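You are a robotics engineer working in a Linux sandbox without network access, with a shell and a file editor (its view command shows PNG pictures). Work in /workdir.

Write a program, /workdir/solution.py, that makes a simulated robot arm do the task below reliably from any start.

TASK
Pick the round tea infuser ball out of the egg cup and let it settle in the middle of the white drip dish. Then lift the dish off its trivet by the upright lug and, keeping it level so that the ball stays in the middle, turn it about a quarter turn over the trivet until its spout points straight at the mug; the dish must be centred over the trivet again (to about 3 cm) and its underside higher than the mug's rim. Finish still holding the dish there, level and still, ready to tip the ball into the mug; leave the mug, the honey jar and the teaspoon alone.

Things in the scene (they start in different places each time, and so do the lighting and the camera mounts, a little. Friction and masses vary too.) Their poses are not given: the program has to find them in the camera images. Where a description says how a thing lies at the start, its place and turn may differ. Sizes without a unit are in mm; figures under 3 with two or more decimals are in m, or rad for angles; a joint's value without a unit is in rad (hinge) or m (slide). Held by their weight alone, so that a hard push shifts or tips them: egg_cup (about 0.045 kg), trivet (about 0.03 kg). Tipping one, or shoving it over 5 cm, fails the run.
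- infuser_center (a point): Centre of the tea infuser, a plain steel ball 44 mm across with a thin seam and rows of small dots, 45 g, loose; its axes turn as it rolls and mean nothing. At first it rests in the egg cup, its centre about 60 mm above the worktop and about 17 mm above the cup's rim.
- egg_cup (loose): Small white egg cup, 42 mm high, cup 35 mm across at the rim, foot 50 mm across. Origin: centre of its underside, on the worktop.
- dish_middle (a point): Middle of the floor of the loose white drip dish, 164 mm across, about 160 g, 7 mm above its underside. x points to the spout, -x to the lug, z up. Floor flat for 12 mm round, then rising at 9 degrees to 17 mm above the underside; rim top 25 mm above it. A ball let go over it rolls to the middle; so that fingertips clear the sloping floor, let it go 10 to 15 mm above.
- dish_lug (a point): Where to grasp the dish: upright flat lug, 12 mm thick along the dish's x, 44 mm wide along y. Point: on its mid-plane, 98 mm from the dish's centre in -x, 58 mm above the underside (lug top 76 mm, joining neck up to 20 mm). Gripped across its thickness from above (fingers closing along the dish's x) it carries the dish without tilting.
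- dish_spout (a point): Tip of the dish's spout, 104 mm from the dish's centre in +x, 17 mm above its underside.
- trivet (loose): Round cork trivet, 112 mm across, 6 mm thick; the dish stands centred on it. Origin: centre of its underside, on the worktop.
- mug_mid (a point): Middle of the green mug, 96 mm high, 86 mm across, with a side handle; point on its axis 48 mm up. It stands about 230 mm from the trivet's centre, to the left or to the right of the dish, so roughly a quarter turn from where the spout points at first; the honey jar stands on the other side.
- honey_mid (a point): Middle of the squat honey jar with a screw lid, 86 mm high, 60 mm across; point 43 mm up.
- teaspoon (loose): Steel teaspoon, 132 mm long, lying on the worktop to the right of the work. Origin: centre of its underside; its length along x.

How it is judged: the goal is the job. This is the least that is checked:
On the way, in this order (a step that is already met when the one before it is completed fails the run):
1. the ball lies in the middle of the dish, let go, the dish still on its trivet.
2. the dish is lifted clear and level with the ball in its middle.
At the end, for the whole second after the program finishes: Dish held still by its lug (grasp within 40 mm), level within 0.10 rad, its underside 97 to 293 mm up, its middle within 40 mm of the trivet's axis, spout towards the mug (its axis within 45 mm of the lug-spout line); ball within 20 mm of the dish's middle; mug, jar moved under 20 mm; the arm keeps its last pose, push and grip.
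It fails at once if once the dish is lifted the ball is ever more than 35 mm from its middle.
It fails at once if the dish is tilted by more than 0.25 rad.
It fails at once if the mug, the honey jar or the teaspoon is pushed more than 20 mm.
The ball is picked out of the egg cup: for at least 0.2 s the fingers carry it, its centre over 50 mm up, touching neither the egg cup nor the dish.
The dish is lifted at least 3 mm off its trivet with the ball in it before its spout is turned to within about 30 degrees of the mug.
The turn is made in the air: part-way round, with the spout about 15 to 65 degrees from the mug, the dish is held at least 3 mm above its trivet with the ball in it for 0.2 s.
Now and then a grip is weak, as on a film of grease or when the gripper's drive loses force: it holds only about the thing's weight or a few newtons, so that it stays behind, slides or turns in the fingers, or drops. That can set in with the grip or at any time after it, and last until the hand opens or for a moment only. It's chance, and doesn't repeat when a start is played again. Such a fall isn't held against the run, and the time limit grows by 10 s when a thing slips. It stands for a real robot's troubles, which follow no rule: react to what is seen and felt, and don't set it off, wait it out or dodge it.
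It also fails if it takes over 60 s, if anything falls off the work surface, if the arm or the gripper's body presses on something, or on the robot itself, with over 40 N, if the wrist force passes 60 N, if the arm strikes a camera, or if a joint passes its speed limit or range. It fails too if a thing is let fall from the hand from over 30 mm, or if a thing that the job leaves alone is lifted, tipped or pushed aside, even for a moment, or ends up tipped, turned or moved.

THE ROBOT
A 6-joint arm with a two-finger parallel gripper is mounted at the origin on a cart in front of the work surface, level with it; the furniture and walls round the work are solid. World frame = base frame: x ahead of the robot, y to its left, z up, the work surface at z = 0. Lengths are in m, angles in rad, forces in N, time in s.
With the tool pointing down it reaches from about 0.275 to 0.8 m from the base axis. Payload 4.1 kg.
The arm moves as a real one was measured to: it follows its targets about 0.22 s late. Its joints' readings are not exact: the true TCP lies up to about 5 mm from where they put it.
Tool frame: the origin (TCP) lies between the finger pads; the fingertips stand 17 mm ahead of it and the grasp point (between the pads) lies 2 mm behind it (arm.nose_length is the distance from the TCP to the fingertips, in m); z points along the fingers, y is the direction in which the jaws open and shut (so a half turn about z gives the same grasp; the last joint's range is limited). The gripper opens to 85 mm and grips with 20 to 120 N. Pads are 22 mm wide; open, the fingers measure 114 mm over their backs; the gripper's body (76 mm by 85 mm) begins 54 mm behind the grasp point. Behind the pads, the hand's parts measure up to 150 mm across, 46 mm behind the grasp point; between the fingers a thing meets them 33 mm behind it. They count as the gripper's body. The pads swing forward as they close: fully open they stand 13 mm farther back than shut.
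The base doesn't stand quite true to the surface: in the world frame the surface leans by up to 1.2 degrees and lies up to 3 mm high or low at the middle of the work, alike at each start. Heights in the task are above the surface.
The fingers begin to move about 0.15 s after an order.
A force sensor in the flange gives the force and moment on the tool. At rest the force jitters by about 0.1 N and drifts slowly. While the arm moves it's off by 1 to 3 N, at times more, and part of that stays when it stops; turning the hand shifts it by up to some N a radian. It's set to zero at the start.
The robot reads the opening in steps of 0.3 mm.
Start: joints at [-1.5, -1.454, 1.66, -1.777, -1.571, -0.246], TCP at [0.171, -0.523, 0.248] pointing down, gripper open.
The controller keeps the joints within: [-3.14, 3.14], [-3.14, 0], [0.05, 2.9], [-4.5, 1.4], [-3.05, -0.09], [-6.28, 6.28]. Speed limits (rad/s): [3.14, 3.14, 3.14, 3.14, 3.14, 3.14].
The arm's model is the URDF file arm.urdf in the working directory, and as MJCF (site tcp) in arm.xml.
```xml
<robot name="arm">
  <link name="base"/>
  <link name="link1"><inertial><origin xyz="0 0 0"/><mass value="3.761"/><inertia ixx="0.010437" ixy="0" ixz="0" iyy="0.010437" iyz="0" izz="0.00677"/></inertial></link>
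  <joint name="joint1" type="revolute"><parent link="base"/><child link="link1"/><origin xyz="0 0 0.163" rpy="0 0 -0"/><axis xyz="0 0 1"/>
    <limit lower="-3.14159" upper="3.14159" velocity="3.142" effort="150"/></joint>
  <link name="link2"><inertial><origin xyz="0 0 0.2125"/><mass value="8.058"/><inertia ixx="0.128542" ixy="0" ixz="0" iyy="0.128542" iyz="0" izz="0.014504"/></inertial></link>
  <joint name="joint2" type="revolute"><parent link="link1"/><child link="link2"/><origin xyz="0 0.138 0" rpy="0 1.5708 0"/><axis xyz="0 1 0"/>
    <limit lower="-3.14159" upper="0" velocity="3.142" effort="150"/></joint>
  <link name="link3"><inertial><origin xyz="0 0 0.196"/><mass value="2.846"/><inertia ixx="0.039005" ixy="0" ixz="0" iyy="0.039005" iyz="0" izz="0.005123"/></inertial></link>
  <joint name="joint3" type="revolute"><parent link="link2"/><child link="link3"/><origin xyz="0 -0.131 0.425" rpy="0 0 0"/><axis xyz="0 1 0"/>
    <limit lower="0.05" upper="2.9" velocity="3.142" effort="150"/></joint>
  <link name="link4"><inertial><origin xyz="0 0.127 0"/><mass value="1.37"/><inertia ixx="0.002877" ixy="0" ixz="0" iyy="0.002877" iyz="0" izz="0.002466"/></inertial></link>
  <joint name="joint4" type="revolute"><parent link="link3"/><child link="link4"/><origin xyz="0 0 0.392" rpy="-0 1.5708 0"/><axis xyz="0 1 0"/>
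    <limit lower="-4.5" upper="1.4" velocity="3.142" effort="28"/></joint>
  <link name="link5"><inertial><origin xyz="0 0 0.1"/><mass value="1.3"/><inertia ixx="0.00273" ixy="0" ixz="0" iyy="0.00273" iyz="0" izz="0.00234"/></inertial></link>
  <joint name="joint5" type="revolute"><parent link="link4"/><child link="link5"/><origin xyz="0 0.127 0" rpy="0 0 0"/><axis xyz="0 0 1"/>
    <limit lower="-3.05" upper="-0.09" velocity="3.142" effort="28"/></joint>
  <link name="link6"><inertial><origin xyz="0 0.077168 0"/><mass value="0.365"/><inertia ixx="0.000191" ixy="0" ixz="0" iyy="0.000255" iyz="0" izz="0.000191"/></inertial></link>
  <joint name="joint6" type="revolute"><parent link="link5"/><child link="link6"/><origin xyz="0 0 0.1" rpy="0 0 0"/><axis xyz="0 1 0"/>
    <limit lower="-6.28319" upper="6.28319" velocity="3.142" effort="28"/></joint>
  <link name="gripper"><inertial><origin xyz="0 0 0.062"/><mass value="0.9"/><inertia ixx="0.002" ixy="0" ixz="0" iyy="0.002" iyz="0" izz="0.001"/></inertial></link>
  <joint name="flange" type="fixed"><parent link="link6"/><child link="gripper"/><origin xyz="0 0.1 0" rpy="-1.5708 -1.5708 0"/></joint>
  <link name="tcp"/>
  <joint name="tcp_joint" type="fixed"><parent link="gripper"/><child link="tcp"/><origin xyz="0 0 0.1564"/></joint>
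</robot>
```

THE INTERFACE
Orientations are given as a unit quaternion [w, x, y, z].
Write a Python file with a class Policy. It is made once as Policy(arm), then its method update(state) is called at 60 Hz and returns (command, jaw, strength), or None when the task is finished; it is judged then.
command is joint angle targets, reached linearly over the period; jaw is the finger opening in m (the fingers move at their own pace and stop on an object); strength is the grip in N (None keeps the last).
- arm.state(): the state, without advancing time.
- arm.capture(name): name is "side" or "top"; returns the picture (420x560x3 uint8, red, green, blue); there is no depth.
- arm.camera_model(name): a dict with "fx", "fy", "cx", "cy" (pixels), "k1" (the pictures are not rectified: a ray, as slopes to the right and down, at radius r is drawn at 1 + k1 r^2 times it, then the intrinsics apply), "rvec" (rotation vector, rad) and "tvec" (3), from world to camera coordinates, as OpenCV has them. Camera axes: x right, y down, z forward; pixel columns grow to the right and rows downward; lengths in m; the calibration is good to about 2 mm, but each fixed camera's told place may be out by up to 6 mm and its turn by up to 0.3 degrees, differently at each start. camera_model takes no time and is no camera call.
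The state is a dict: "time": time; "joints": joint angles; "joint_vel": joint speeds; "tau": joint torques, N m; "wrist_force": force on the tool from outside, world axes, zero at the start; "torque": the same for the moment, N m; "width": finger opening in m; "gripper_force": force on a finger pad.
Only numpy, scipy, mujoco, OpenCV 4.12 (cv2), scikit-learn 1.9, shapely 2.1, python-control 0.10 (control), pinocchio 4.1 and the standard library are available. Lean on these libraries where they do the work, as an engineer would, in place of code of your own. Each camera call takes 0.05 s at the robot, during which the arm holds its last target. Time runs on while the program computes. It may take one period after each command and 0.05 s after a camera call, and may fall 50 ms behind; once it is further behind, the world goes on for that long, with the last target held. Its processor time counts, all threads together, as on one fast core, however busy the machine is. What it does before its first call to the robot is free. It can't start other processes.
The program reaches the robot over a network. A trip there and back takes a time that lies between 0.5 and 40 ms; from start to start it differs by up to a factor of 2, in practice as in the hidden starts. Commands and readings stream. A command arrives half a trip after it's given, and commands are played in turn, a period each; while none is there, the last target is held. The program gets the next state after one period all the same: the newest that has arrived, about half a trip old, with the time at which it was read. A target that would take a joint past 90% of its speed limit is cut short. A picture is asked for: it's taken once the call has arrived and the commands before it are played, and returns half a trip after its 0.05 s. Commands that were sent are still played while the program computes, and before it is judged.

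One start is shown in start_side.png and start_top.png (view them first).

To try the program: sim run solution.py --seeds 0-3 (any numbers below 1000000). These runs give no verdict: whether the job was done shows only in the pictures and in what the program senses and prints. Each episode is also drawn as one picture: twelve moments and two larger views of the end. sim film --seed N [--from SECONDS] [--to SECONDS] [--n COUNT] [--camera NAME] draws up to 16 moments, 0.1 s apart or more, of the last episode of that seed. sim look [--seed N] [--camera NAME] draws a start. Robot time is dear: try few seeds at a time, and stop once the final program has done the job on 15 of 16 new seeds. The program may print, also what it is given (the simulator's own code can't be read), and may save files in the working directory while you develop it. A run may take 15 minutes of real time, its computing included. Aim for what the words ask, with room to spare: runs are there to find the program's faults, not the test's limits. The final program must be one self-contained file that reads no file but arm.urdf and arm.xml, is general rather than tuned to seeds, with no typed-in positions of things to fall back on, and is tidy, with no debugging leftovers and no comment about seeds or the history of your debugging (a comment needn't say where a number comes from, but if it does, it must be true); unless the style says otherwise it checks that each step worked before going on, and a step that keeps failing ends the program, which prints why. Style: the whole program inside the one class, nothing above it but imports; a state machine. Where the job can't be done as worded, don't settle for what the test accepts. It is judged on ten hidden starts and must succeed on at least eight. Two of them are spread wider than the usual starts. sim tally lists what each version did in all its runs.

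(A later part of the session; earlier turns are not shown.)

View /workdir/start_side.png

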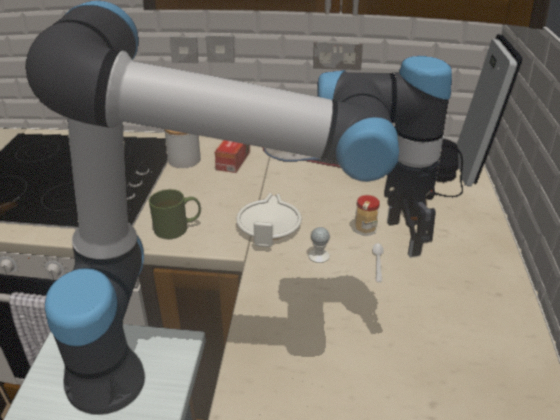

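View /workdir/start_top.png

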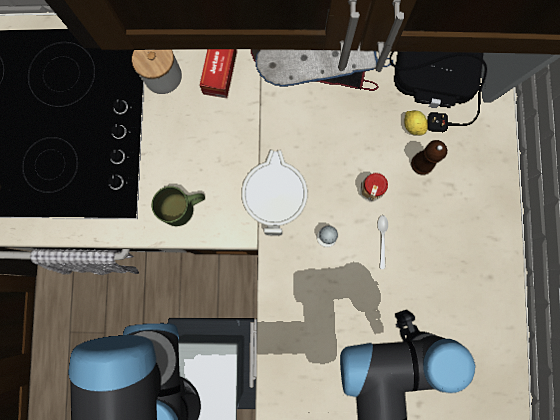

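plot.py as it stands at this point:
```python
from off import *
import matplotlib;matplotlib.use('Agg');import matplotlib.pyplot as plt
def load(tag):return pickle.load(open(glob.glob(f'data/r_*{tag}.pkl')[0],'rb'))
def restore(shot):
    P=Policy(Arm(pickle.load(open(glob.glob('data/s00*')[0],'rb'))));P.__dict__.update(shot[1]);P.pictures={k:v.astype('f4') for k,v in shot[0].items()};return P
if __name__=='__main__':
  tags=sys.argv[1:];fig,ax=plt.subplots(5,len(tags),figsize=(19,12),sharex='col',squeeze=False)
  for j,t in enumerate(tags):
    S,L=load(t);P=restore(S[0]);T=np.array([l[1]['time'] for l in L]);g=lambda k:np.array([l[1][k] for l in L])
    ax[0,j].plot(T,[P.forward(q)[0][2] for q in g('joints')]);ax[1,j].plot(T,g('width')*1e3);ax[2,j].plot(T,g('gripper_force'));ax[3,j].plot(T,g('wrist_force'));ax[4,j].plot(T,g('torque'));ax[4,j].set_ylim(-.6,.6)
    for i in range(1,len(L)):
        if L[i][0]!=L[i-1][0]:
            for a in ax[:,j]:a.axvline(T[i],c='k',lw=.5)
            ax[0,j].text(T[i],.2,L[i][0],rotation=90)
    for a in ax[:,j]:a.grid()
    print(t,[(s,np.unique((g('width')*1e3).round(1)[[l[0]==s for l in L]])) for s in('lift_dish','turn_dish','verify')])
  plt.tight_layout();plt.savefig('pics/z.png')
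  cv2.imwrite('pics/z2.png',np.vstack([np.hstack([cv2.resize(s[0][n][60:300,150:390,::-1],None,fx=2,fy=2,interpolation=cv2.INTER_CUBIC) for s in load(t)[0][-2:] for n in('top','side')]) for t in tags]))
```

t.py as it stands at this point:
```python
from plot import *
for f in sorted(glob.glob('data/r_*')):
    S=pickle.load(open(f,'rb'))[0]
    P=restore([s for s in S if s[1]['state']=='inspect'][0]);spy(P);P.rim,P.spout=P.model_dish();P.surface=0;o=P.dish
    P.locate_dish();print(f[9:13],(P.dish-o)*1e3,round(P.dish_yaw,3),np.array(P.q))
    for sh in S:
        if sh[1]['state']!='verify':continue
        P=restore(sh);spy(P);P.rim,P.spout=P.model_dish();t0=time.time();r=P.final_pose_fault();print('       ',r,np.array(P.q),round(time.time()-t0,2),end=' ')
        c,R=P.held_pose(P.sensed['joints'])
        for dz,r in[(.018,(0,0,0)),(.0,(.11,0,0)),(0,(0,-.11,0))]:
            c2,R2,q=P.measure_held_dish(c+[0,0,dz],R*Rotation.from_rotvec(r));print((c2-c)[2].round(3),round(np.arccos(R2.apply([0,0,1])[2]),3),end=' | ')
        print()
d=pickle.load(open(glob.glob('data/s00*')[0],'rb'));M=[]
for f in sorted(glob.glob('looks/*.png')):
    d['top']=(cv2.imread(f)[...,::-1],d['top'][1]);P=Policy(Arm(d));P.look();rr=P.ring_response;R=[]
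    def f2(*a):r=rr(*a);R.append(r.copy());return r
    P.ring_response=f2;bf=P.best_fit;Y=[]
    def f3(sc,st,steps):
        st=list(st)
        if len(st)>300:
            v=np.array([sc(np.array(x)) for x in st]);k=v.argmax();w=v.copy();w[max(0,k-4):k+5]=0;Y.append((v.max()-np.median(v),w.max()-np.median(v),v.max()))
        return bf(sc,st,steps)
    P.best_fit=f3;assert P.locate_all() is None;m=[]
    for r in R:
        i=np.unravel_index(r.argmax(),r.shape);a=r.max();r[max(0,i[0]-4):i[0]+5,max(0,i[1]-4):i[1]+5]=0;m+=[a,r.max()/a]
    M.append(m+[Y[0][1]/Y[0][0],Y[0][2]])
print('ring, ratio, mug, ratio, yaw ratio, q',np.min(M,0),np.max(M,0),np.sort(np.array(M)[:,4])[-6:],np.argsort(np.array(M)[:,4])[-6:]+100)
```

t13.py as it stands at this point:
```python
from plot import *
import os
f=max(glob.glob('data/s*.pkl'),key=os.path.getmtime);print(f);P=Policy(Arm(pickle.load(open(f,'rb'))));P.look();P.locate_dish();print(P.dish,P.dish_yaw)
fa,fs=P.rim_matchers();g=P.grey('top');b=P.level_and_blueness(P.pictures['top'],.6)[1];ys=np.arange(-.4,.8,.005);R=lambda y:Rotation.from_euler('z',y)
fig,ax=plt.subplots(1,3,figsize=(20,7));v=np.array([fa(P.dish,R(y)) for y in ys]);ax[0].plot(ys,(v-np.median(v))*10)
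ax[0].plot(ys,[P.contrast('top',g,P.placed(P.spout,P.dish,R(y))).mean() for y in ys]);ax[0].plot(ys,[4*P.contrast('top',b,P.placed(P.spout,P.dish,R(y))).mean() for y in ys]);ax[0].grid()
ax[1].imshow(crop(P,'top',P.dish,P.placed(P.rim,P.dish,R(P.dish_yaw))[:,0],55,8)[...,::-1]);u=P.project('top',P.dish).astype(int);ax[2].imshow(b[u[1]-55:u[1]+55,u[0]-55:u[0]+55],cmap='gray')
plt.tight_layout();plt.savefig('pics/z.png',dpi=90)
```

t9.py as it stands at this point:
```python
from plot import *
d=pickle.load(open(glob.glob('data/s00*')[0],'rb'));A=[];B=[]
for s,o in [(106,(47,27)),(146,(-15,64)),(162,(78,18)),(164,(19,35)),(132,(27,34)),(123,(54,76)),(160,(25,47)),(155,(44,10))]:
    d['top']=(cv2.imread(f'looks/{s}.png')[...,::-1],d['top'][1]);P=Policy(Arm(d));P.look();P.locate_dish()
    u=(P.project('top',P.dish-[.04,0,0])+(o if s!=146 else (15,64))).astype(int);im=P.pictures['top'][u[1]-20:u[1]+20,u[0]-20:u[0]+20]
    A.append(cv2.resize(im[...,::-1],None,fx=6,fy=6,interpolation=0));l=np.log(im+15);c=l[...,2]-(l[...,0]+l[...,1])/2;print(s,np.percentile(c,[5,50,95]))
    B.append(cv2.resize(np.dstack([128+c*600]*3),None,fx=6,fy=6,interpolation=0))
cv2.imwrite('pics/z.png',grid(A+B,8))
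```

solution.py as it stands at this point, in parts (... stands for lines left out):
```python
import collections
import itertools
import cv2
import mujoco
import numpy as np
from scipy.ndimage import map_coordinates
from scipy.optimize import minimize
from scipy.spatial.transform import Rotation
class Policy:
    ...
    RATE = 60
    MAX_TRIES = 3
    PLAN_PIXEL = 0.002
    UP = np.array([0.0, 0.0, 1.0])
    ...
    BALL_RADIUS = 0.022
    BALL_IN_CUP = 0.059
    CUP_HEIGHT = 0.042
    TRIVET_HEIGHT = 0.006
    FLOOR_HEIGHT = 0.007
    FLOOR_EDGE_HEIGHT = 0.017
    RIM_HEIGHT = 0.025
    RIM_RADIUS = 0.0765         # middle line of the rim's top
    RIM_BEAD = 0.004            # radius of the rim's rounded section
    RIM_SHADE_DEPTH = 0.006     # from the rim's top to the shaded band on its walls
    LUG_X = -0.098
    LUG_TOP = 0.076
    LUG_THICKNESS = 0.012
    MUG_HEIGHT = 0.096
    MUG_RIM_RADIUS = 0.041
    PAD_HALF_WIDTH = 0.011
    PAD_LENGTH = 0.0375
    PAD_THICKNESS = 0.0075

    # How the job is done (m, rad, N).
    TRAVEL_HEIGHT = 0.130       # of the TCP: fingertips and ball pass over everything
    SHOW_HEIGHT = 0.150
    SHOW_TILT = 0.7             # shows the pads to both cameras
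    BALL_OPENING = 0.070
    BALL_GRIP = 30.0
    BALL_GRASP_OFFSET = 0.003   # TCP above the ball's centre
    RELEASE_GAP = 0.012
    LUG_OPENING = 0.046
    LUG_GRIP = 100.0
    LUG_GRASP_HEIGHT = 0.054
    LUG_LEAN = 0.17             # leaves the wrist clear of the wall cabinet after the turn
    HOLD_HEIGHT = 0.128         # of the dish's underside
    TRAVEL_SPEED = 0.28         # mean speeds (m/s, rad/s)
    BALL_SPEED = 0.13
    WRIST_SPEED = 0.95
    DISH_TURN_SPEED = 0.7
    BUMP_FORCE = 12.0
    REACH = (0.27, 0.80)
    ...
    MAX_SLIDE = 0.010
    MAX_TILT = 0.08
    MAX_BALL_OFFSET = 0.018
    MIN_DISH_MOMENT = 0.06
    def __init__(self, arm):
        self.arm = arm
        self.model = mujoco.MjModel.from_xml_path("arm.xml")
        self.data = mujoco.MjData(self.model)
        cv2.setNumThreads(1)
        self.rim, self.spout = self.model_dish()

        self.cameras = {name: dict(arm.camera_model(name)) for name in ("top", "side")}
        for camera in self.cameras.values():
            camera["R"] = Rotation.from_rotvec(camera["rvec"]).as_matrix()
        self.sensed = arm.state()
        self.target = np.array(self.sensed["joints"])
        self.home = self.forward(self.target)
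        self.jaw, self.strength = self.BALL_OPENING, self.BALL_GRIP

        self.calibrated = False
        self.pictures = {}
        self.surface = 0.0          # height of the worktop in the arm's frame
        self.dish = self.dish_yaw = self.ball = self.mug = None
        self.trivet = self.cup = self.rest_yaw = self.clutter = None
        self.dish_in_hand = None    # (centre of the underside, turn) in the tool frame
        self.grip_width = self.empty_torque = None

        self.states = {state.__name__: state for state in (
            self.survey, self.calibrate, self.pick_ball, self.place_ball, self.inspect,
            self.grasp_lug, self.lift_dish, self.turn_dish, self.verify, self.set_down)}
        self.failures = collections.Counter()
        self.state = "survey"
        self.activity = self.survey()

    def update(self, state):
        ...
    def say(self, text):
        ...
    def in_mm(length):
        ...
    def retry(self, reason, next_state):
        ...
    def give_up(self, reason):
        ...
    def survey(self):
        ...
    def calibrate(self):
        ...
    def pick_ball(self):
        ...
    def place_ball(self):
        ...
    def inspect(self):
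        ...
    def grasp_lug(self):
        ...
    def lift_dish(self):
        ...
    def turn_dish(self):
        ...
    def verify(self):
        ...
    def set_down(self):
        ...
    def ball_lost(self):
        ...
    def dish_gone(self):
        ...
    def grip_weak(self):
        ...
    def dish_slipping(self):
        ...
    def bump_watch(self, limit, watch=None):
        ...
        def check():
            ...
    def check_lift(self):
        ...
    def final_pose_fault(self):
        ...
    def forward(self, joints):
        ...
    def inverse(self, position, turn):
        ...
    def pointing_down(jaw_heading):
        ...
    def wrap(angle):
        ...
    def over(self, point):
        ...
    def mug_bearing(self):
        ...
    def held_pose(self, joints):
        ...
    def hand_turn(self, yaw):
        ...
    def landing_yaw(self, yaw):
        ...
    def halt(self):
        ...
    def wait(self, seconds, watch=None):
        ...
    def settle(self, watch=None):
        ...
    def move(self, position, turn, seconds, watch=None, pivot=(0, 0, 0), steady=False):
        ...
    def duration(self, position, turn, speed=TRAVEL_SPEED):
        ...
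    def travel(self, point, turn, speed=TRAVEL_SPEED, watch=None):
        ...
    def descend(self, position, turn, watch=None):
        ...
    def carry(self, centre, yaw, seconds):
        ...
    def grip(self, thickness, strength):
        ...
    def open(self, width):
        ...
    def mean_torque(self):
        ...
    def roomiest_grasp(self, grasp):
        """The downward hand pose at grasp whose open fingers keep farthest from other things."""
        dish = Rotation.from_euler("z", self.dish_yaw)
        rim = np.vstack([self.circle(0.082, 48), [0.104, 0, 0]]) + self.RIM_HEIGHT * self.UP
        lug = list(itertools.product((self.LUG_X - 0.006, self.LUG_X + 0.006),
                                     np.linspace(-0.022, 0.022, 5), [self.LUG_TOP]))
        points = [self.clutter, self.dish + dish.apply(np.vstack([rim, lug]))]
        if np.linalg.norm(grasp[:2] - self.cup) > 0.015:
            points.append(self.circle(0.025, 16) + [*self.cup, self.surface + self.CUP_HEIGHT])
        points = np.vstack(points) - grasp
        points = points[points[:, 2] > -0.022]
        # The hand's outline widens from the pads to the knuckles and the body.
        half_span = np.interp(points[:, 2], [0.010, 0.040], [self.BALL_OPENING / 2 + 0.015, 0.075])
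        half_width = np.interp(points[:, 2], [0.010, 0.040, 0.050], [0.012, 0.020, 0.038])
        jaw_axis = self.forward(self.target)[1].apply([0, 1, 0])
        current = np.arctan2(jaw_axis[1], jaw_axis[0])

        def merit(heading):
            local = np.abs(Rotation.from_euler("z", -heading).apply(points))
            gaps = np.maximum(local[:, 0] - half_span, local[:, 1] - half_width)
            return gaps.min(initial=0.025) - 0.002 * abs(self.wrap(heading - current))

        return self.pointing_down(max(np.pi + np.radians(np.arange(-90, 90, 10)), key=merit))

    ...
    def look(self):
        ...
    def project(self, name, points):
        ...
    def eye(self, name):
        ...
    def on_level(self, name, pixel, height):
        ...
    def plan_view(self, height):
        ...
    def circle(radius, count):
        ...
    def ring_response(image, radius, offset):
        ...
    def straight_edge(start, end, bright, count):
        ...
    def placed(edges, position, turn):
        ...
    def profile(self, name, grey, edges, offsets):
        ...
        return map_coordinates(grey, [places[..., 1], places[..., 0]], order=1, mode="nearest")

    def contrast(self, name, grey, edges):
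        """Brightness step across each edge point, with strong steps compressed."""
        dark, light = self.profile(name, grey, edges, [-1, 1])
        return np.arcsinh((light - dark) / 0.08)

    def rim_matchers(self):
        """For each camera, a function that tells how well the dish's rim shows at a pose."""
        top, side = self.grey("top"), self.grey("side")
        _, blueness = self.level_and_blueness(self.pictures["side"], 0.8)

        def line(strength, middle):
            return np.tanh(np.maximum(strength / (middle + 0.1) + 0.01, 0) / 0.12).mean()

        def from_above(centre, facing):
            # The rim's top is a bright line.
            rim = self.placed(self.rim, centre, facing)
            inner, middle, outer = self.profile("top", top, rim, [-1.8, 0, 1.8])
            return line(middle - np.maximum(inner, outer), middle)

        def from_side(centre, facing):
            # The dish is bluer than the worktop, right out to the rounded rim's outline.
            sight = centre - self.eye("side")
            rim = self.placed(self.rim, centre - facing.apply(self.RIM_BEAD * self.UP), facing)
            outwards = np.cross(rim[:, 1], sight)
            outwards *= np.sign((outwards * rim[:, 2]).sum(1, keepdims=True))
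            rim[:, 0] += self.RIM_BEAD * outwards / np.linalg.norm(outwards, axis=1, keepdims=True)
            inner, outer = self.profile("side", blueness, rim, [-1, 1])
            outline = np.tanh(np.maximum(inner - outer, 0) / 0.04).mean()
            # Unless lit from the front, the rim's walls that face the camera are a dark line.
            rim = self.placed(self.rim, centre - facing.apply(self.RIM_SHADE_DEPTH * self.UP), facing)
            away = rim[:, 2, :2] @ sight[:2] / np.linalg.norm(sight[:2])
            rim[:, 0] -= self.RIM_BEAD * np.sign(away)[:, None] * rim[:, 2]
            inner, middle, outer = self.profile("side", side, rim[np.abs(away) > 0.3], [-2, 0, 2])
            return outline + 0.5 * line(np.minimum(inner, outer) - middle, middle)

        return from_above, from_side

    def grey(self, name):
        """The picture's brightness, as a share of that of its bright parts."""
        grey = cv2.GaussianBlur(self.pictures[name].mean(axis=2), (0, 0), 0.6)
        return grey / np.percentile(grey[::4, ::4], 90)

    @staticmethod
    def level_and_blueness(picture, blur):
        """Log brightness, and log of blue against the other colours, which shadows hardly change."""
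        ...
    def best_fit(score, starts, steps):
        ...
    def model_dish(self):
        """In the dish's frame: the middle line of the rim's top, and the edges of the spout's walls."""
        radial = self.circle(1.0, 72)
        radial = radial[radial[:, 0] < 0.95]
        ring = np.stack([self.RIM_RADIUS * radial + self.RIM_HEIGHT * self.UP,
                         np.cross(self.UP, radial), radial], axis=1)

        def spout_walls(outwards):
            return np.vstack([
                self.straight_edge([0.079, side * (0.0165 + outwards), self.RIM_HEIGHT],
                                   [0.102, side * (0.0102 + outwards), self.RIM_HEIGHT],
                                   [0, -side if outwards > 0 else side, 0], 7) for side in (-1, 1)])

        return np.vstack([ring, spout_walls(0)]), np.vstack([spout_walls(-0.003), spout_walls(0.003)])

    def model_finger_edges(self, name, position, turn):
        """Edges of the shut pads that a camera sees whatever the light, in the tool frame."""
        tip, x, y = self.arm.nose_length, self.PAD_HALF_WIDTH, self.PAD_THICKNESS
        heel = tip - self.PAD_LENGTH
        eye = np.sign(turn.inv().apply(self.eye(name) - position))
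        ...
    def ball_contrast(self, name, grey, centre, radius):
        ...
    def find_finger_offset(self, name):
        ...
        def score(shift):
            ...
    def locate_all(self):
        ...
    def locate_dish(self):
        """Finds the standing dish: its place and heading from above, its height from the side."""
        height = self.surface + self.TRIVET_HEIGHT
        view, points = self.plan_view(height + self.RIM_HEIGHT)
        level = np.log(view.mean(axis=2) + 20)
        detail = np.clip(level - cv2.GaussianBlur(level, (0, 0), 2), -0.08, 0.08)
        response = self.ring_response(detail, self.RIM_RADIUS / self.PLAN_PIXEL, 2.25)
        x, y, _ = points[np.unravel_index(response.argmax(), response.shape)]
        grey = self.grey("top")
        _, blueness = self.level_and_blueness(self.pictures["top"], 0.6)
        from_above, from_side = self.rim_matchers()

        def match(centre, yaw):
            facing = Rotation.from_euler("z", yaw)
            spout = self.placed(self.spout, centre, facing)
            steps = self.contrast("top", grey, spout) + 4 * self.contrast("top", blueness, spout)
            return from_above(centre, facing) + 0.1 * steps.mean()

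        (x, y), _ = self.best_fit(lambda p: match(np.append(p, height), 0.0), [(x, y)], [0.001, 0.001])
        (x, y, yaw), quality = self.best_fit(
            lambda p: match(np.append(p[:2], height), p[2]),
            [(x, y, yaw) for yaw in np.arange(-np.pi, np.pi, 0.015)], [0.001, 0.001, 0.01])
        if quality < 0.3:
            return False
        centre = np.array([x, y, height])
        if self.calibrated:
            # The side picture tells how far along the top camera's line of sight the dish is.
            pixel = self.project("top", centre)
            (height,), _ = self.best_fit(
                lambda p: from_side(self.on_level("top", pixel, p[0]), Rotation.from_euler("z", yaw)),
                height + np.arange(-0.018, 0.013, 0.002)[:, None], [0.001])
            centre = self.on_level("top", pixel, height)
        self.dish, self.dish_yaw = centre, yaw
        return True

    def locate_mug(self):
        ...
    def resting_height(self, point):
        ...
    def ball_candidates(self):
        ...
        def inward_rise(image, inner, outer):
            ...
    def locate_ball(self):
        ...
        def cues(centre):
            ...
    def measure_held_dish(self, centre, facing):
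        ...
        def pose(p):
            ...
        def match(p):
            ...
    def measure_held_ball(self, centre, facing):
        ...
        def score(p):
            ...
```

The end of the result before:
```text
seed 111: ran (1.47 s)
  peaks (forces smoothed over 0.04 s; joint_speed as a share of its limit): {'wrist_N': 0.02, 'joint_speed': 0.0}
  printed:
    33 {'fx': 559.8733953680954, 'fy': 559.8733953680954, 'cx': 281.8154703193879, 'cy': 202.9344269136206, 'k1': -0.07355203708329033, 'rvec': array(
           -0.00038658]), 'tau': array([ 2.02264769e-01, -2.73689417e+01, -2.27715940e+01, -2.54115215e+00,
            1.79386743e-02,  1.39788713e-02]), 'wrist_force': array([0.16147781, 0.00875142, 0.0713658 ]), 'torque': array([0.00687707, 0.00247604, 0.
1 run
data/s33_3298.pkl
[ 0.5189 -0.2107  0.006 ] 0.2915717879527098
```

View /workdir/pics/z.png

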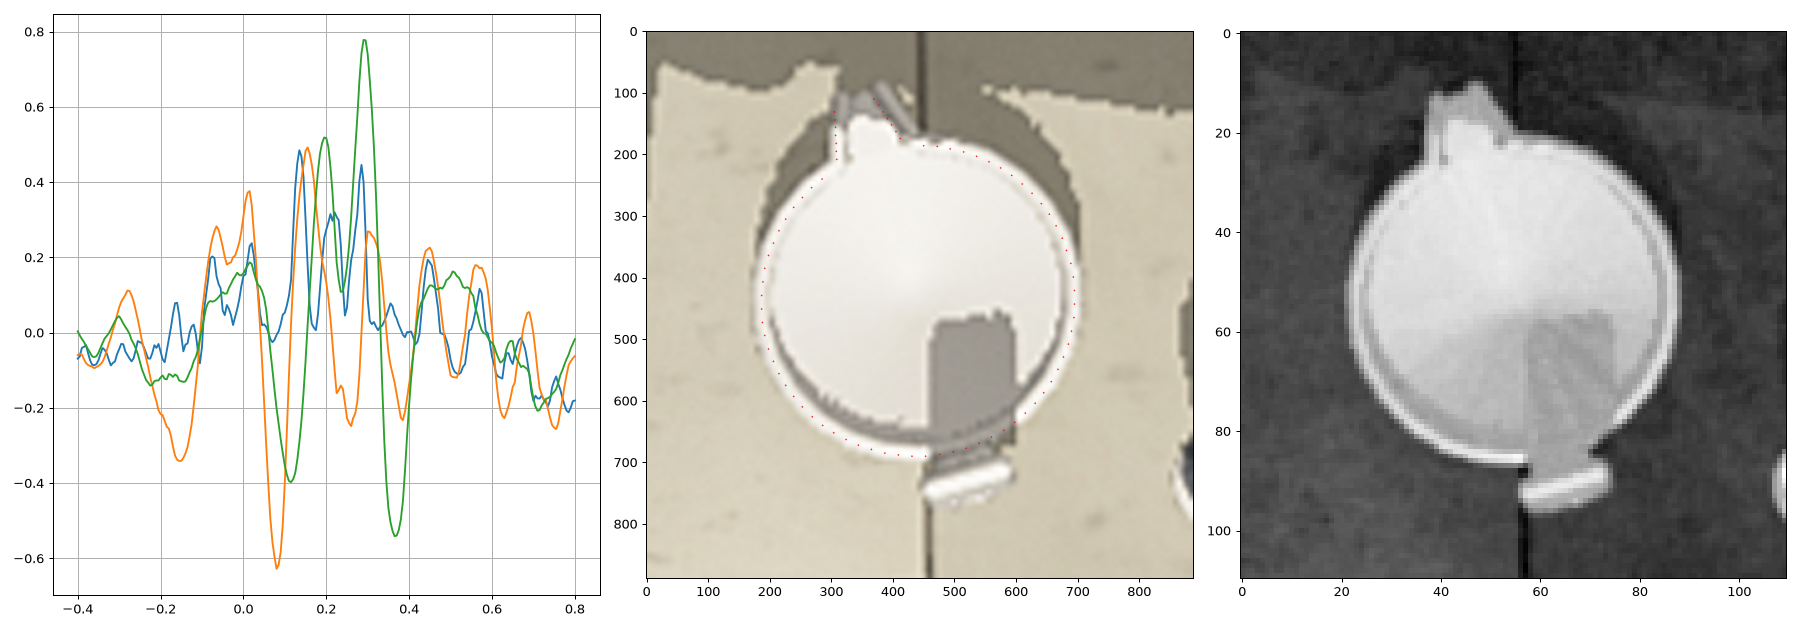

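```bash
cd /workdir; cp solution.py prev.py; python - <<'E'
s=open('solution.py').read()
def between(a,b,new):
    global s
    i=s.index(a);j=s.index(b,i) if b else len(s);s=s[:i]+new+s[j:]
def rep(a,b):
    global s
    assert s.count(a)==1,(a,s.count(a));s=s.replace(a,b)
between("    def rim_matchers","    def grey(",'''    def rim_matchers(self):
        """For each camera, a function that tells how well the dish's rim shows at a pose."""
        greys = {name: self.grey(name) for name in self.cameras}
        blues = {name: self.level_and_blueness(self.pictures[name], 0.8)[1] for name in self.cameras}

        def outline(name, centre, facing):
            # The dish is bluer than the worktop, right out to the rounded rim's outline.
            rim = self.placed(self.rim, centre - facing.apply(self.RIM_BEAD * self.UP), facing)
            outwards = np.cross(rim[:, 1], centre - self.eye(name))
            outwards *= np.sign((outwards * rim[:, 2]).sum(1, keepdims=True))
            rim[:, 0] += self.RIM_BEAD * outwards / np.linalg.norm(outwards, axis=1, keepdims=True)
            inner, outer = self.profile(name, blues[name], rim, [-1, 1])
            return np.tanh(np.maximum(inner - outer, 0) / 0.06).mean()

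        def line(strength, middle):
            return np.tanh(np.maximum(strength / (middle + 0.1) + 0.01, 0) / 0.12).mean()

        def from_above(centre, facing):
            # The rim's top is a bright line.
            rim = self.placed(self.rim, centre, facing)
            inner, middle, outer = self.profile("top", greys["top"], rim, [-1.8, 0, 1.8])
            return outline("top", centre, facing) + line(middle - np.maximum(inner, outer), middle)

        def from_side(centre, facing):
            # Unless lit from the front, the rim's walls that face the camera are a dark line.
            sight = (centre - self.eye("side"))[:2]
            rim = self.placed(self.rim, centre - facing.apply(self.RIM_SHADE_DEPTH * self.UP), facing)
            away = rim[:, 2, :2] @ sight / np.linalg.norm(sight)
            rim[:, 0] -= self.RIM_BEAD * np.sign(away)[:, None] * rim[:, 2]
            inner, middle, outer = self.profile("side", greys["side"], rim[np.abs(away) > 0.3], [-2, 0, 2])
            return outline("side", centre, facing) + 0.5 * line(np.minimum(inner, outer) - middle, middle)

        return from_above, from_side

''')
rep("self.rim, self.spout = ","self.rim, self.spout, self.lug_ends = ")
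rep("the middle line of the rim's top, and the edges of the spout's walls.","the middle line of the rim's top, the spout's edges, the lug's ends.")
rep('''        return np.vstack([ring, spout_walls(0)]), np.vstack([spout_walls(-0.003), spout_walls(0.003)])
''','''        lug_ends = [self.straight_edge([self.LUG_X - 0.004, side * self.LUG_HALF_WIDTH, self.LUG_TOP - 0.003],
                                       [self.LUG_X + 0.004, side * self.LUG_HALF_WIDTH, self.LUG_TOP - 0.003],
                                       [0, -side, 0], 3) for side in (-1, 1)]
        return (np.vstack([ring, spout_walls(0)]),
                np.vstack([spout_walls(-0.003), spout_walls(0.003)]), np.vstack(lug_ends))
''')
rep("    LUG_THICKNESS = 0.012\n","    LUG_THICKNESS = 0.012\n    LUG_HALF_WIDTH = 0.022\n")
rep("np.linspace(-0.022, 0.022, 5)","np.linspace(-1, 1, 5) * self.LUG_HALF_WIDTH")
between("            spout = self.placed(self.spout","        (x, y), _ = self.best_fit(lambda p: match",'''            spout = self.contrast("top", grey, self.placed(self.spout, centre, facing))
            lug = self.contrast("top", 2 * blueness, self.placed(self.lug_ends, centre, facing))
            return from_above(centre, facing) + 0.1 * spout.mean() + 0.05 * lug.mean()

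''')
rep("if quality < 0.3:","if quality < 0.45:")
open('solution.py','w').write(s)
E
sed -i 's/P.rim,P.spout=/P.rim,P.spout,P.lug_ends=/g' t.py; python t.py
cat > t14.py <<'E'
from plot import *
import prev
d=pickle.load(open(glob.glob('data/s00*')[0],'rb'));E=[];T=[]
for f in sorted(glob.glob('looks/*.png'))+sorted(glob.glob('data/s*.pkl')):
    if 'png' in f:d['top']=(cv2.imread(f)[...,::-1],d['top'][1])
    else:d=pickle.load(open(f,'rb'))
    v=[]
    for C in(prev.Policy,Policy):
        P=C(Arm(d));P.look();assert P.locate_dish();v.append(np.r_[P.dish[:2]*1e3,P.dish_yaw])
    E.append(v[1]-v[0])
    if abs(E[-1][2])>.015 or abs(E[-1][:2]).max()>1.2:print(f,v);T.append(crop(P,'top',P.dish,P.placed(np.vstack([P.rim,P.lug_ends]),P.dish,Rotation.from_euler('z',P.dish_yaw))[:,0],52,4))
print(np.mean(E,0),np.std(E,0));cv2.imwrite('pics/z.png',grid(T,4))
E
python t14.py
```

View /workdir/pics/z.png

```text
1427 [ 0.3105 -0.3171  0.0879] -0.288 [1.02 1.37 0.66]
 24.0 s  verify: dish 122 mm up, slide 0 mm, 2 mm off the trivet's axis, tilt 0.020 rad; ball 12 mm from its middle
        None [1.08 1.98 2.45] 0.27 0.0 0.02 | 0.0 0.023 | -0.0 0.022 | 
1428 [ 0.5375 -0.1367 -0.499 ] 0.216 [1.17 1.57 0.82]
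 23.6 s  verify: dish 122 mm up, slide 0 mm, 3 mm off the trivet's axis, tilt 0.004 rad; ball 9 mm from its middle
        None [0.88 1.75 3.59] 0.24 0.0 0.004 | 0.0 0.008 | 0.0 0.004 | 
1430 [ 0.5446 -0.3302  0.0116] -0.134 [1.06 1.48 0.77]
 23.5 s  verify: dish 123 mm up, slide -1 mm, 3 mm off the trivet's axis, tilt 0.039 rad; ball 10 mm from its middle
        None [1.05 2.04 3.08] 0.27 0.001 0.039 | 0.001 0.043 | 0.001 0.04 | 
1705 [0.0118 0.1136 2.317 ] -0.143 [1.08 1.53 0.7 ]
 31.3 s  verify: dish 126 mm up, slide -4 mm, 2 mm off the trivet's axis, tilt 0.037 rad; ball 10 mm from its middle
        None [1.09 2.1  3.54] 0.27 0.004 0.038 | 0.004 0.042 | 0.004 0.04 | 
1706 [ 0.0299 -0.1533  0.4029] -0.291 [1.07 1.5  0.79]
 24.0 s  verify: dish 125 mm up, slide -3 mm, 3 mm off the trivet's axis, tilt 0.028 rad; ball 11 mm from its middle
        None [0.96 2.07 4.04] 0.25 0.003 0.028 | 0.003 0.029 | 0.003 0.028 | 
1707 [0.25   0.0404 0.2977] -0.116 [0.97 1.46 0.58]
 25.4 s  verify: dish 125 mm up, slide -3 mm, 2 mm off the trivet's axis, tilt 0.037 rad; ball 9 mm from its middle
        None [0.96 1.78 3.88] 0.25 0.003 0.037 | 0.003 0.04 | 0.003 0.039 | 
1708 [ 0.3072 -0.8853 -0.1939] -0.051 [1.31 1.67 0.69]
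 24.0 s  verify: dish 121 mm up, slide 1 mm, 2 mm off the trivet's axis, tilt 0.013 rad; ball 7 mm from its middle
        None [0.96 1.92 2.77] 0.25 -0.0 0.013 | -0.001 0.015 | -0.0 0.013 | 
1739 [-0.4439  0.2754  0.721 ] -0.487 [0.67 0.94 0.85]
 23.6 s  verify: dish 124 mm up, slide -3 mm, 2 mm off the trivet's axis, tilt 0.019 rad; ball 11 mm from its middle
        None [0.83 1.91 3.21] 0.25 0.003 0.02 | 0.003 0.022 | 0.003 0.02 | 
1747 [-0.488  -0.5682  1.1793] 0.101 [1.06 1.46 0.72]
 24.6 s  verify: dish 126 mm up, slide -4 mm, 3 mm off the trivet's axis, tilt 0.013 rad; ball 12 mm from its middle
        None [1.06 2.09 3.01] 0.25 0.004 0.013 | 0.004 0.014 | 0.004 0.014 | 
1755 [ 0.2779 -0.1463 -0.1413] -0.172 [1.09 1.55 0.79]
 31.4 s  verify: dish 121 mm up, slide 0 mm, 1 mm off the trivet's axis, tilt 0.018 rad; ball 9 mm from its middle
        None [0.82 1.68 4.19] 0.27 -0.001 0.017 | -0.0 0.018 | -0.001 0.019 | 
1763 [ 0.1046 -0.3938  0.4327] -0.17 [1.24 1.64 0.8 ]
 24.0 s  verify: dish 124 mm up, slide -2 mm, 1 mm off the trivet's axis, tilt 0.019 rad; ball 11 mm from its middle
        None [0.9  1.84 3.27] 0.27 0.002 0.019 | 0.003 0.02 | 0.002 0.015 | 
1911 [ 0.2845 -0.1149 -0.0655] -0.117 [0.97 1.46 0.49]
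1930 [ 0.2879 -0.7535 -0.1741] -0.051 [1.31 1.66 0.73]
 48.8 s  verify: dish 129 mm up, slide -1 mm, 2 mm off the trivet's axis, tilt 0.015 rad; ball 9 mm from its middle
        None [0.97 1.86 2.79] 0.25 0.001 0.015 | 0.001 0.021 | 0.001 0.016 | 
1949 [ 0.4795 -0.2692 -1.1627] 0.118 [1.27 1.42 0.75]
 24.0 s  verify: dish 111 mm up, slide 16 mm, 3 mm off the trivet's axis, tilt 0.035 rad; ball 11 mm from its middle
        the dish has slid or tilted in the fingers [1.38 2.35 4.14] 0.27 -0.016 0.035 | -0.016 0.037 | -0.016 0.036 | 
 40.8 s  verify: dish 129 mm up, slide -1 mm, 2 mm off the trivet's axis, tilt 0.009 rad; ball 11 mm from its middle
        None [1.33 2.38 3.89] 0.25 0.001 0.008 | 0.001 0.01 | 0.001 0.011 | 
3008 [ 0.1181 -0.2303  1.0312] 0.048 [1.16 1.49 0.67]
 24.1 s  verify: dish 131 mm up, slide -3 mm, 2 mm off the trivet's axis, tilt 0.030 rad; ball 10 mm from its middle
        None [1.16 1.9  3.72] 0.27 0.003 0.03 | 0.003 0.036 | 0.003 0.034 | 
3027 [-0.5303 -0.115  -2.1406] 0.092 [0.89 1.36 0.69]
 25.3 s  verify: dish 129 mm up, slide -2 mm, 5 mm off the trivet's axis, tilt 0.019 rad; ball 13 mm from its middle
        None [0.99 1.91 3.81] 0.26 0.002 0.019 | 0.004 0.045 | 0.002 0.02 | 
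3046 [  3.8282   0.0048 -20.9205] -0.321 [0.82 1.07 0.67]
3065 [ 0.1037 -0.2061  0.1609] -0.202 [1.19 1.56 0.87]
 38.9 s  verify: dish 128 mm up, slide -1 mm, 1 mm off the trivet's axis, tilt 0.017 rad; ball 8 mm from its middle
        None [1.16 2.06 1.97] 0.3 0.001 0.018 | 0.0 0.025 | 0.0 0.022 | 
ring, ratio, mug, ratio, yaw ratio, q [0.0547 0.2289 1.7243 0.2354 0.2058 1.0453] [0.1073 0.6139 8.2596 0.4182 0.8872 1.708 ] [0.4277 0.4287 0.438  0.4482 0.5093 0.8872] [138 152 154 157 166 111]
looks/101.png [array([ 531.0123, -173.2525,    0.0346]), array([ 530.0334, -174.5936,    0.051 ])]
looks/110.png [array([ 591.9171, -174.8344,    0.0597]), array([ 591.623 , -175.8764,    0.0748])]
looks/111.png [array([ 517.5417, -206.5008,    0.3233]), array([ 519.0388, -206.3615,    0.2674])]
looks/151.png [array([ 529.8138, -243.4471,   -0.3125]), array([ 531.0383, -243.9422,   -0.3256])]
looks/159.png [array([ 553.9294, -185.4535,    0.235 ]), array([ 553.341 , -186.7968,    0.247 ])]
data/s33_3298.pkl [array([ 518.9058, -210.7397,    0.2916]), array([ 520.5932, -210.6705,    0.2403])]
[-0.1525 -0.1482  0.0011] [0.3836 0.2998 0.0096]
```

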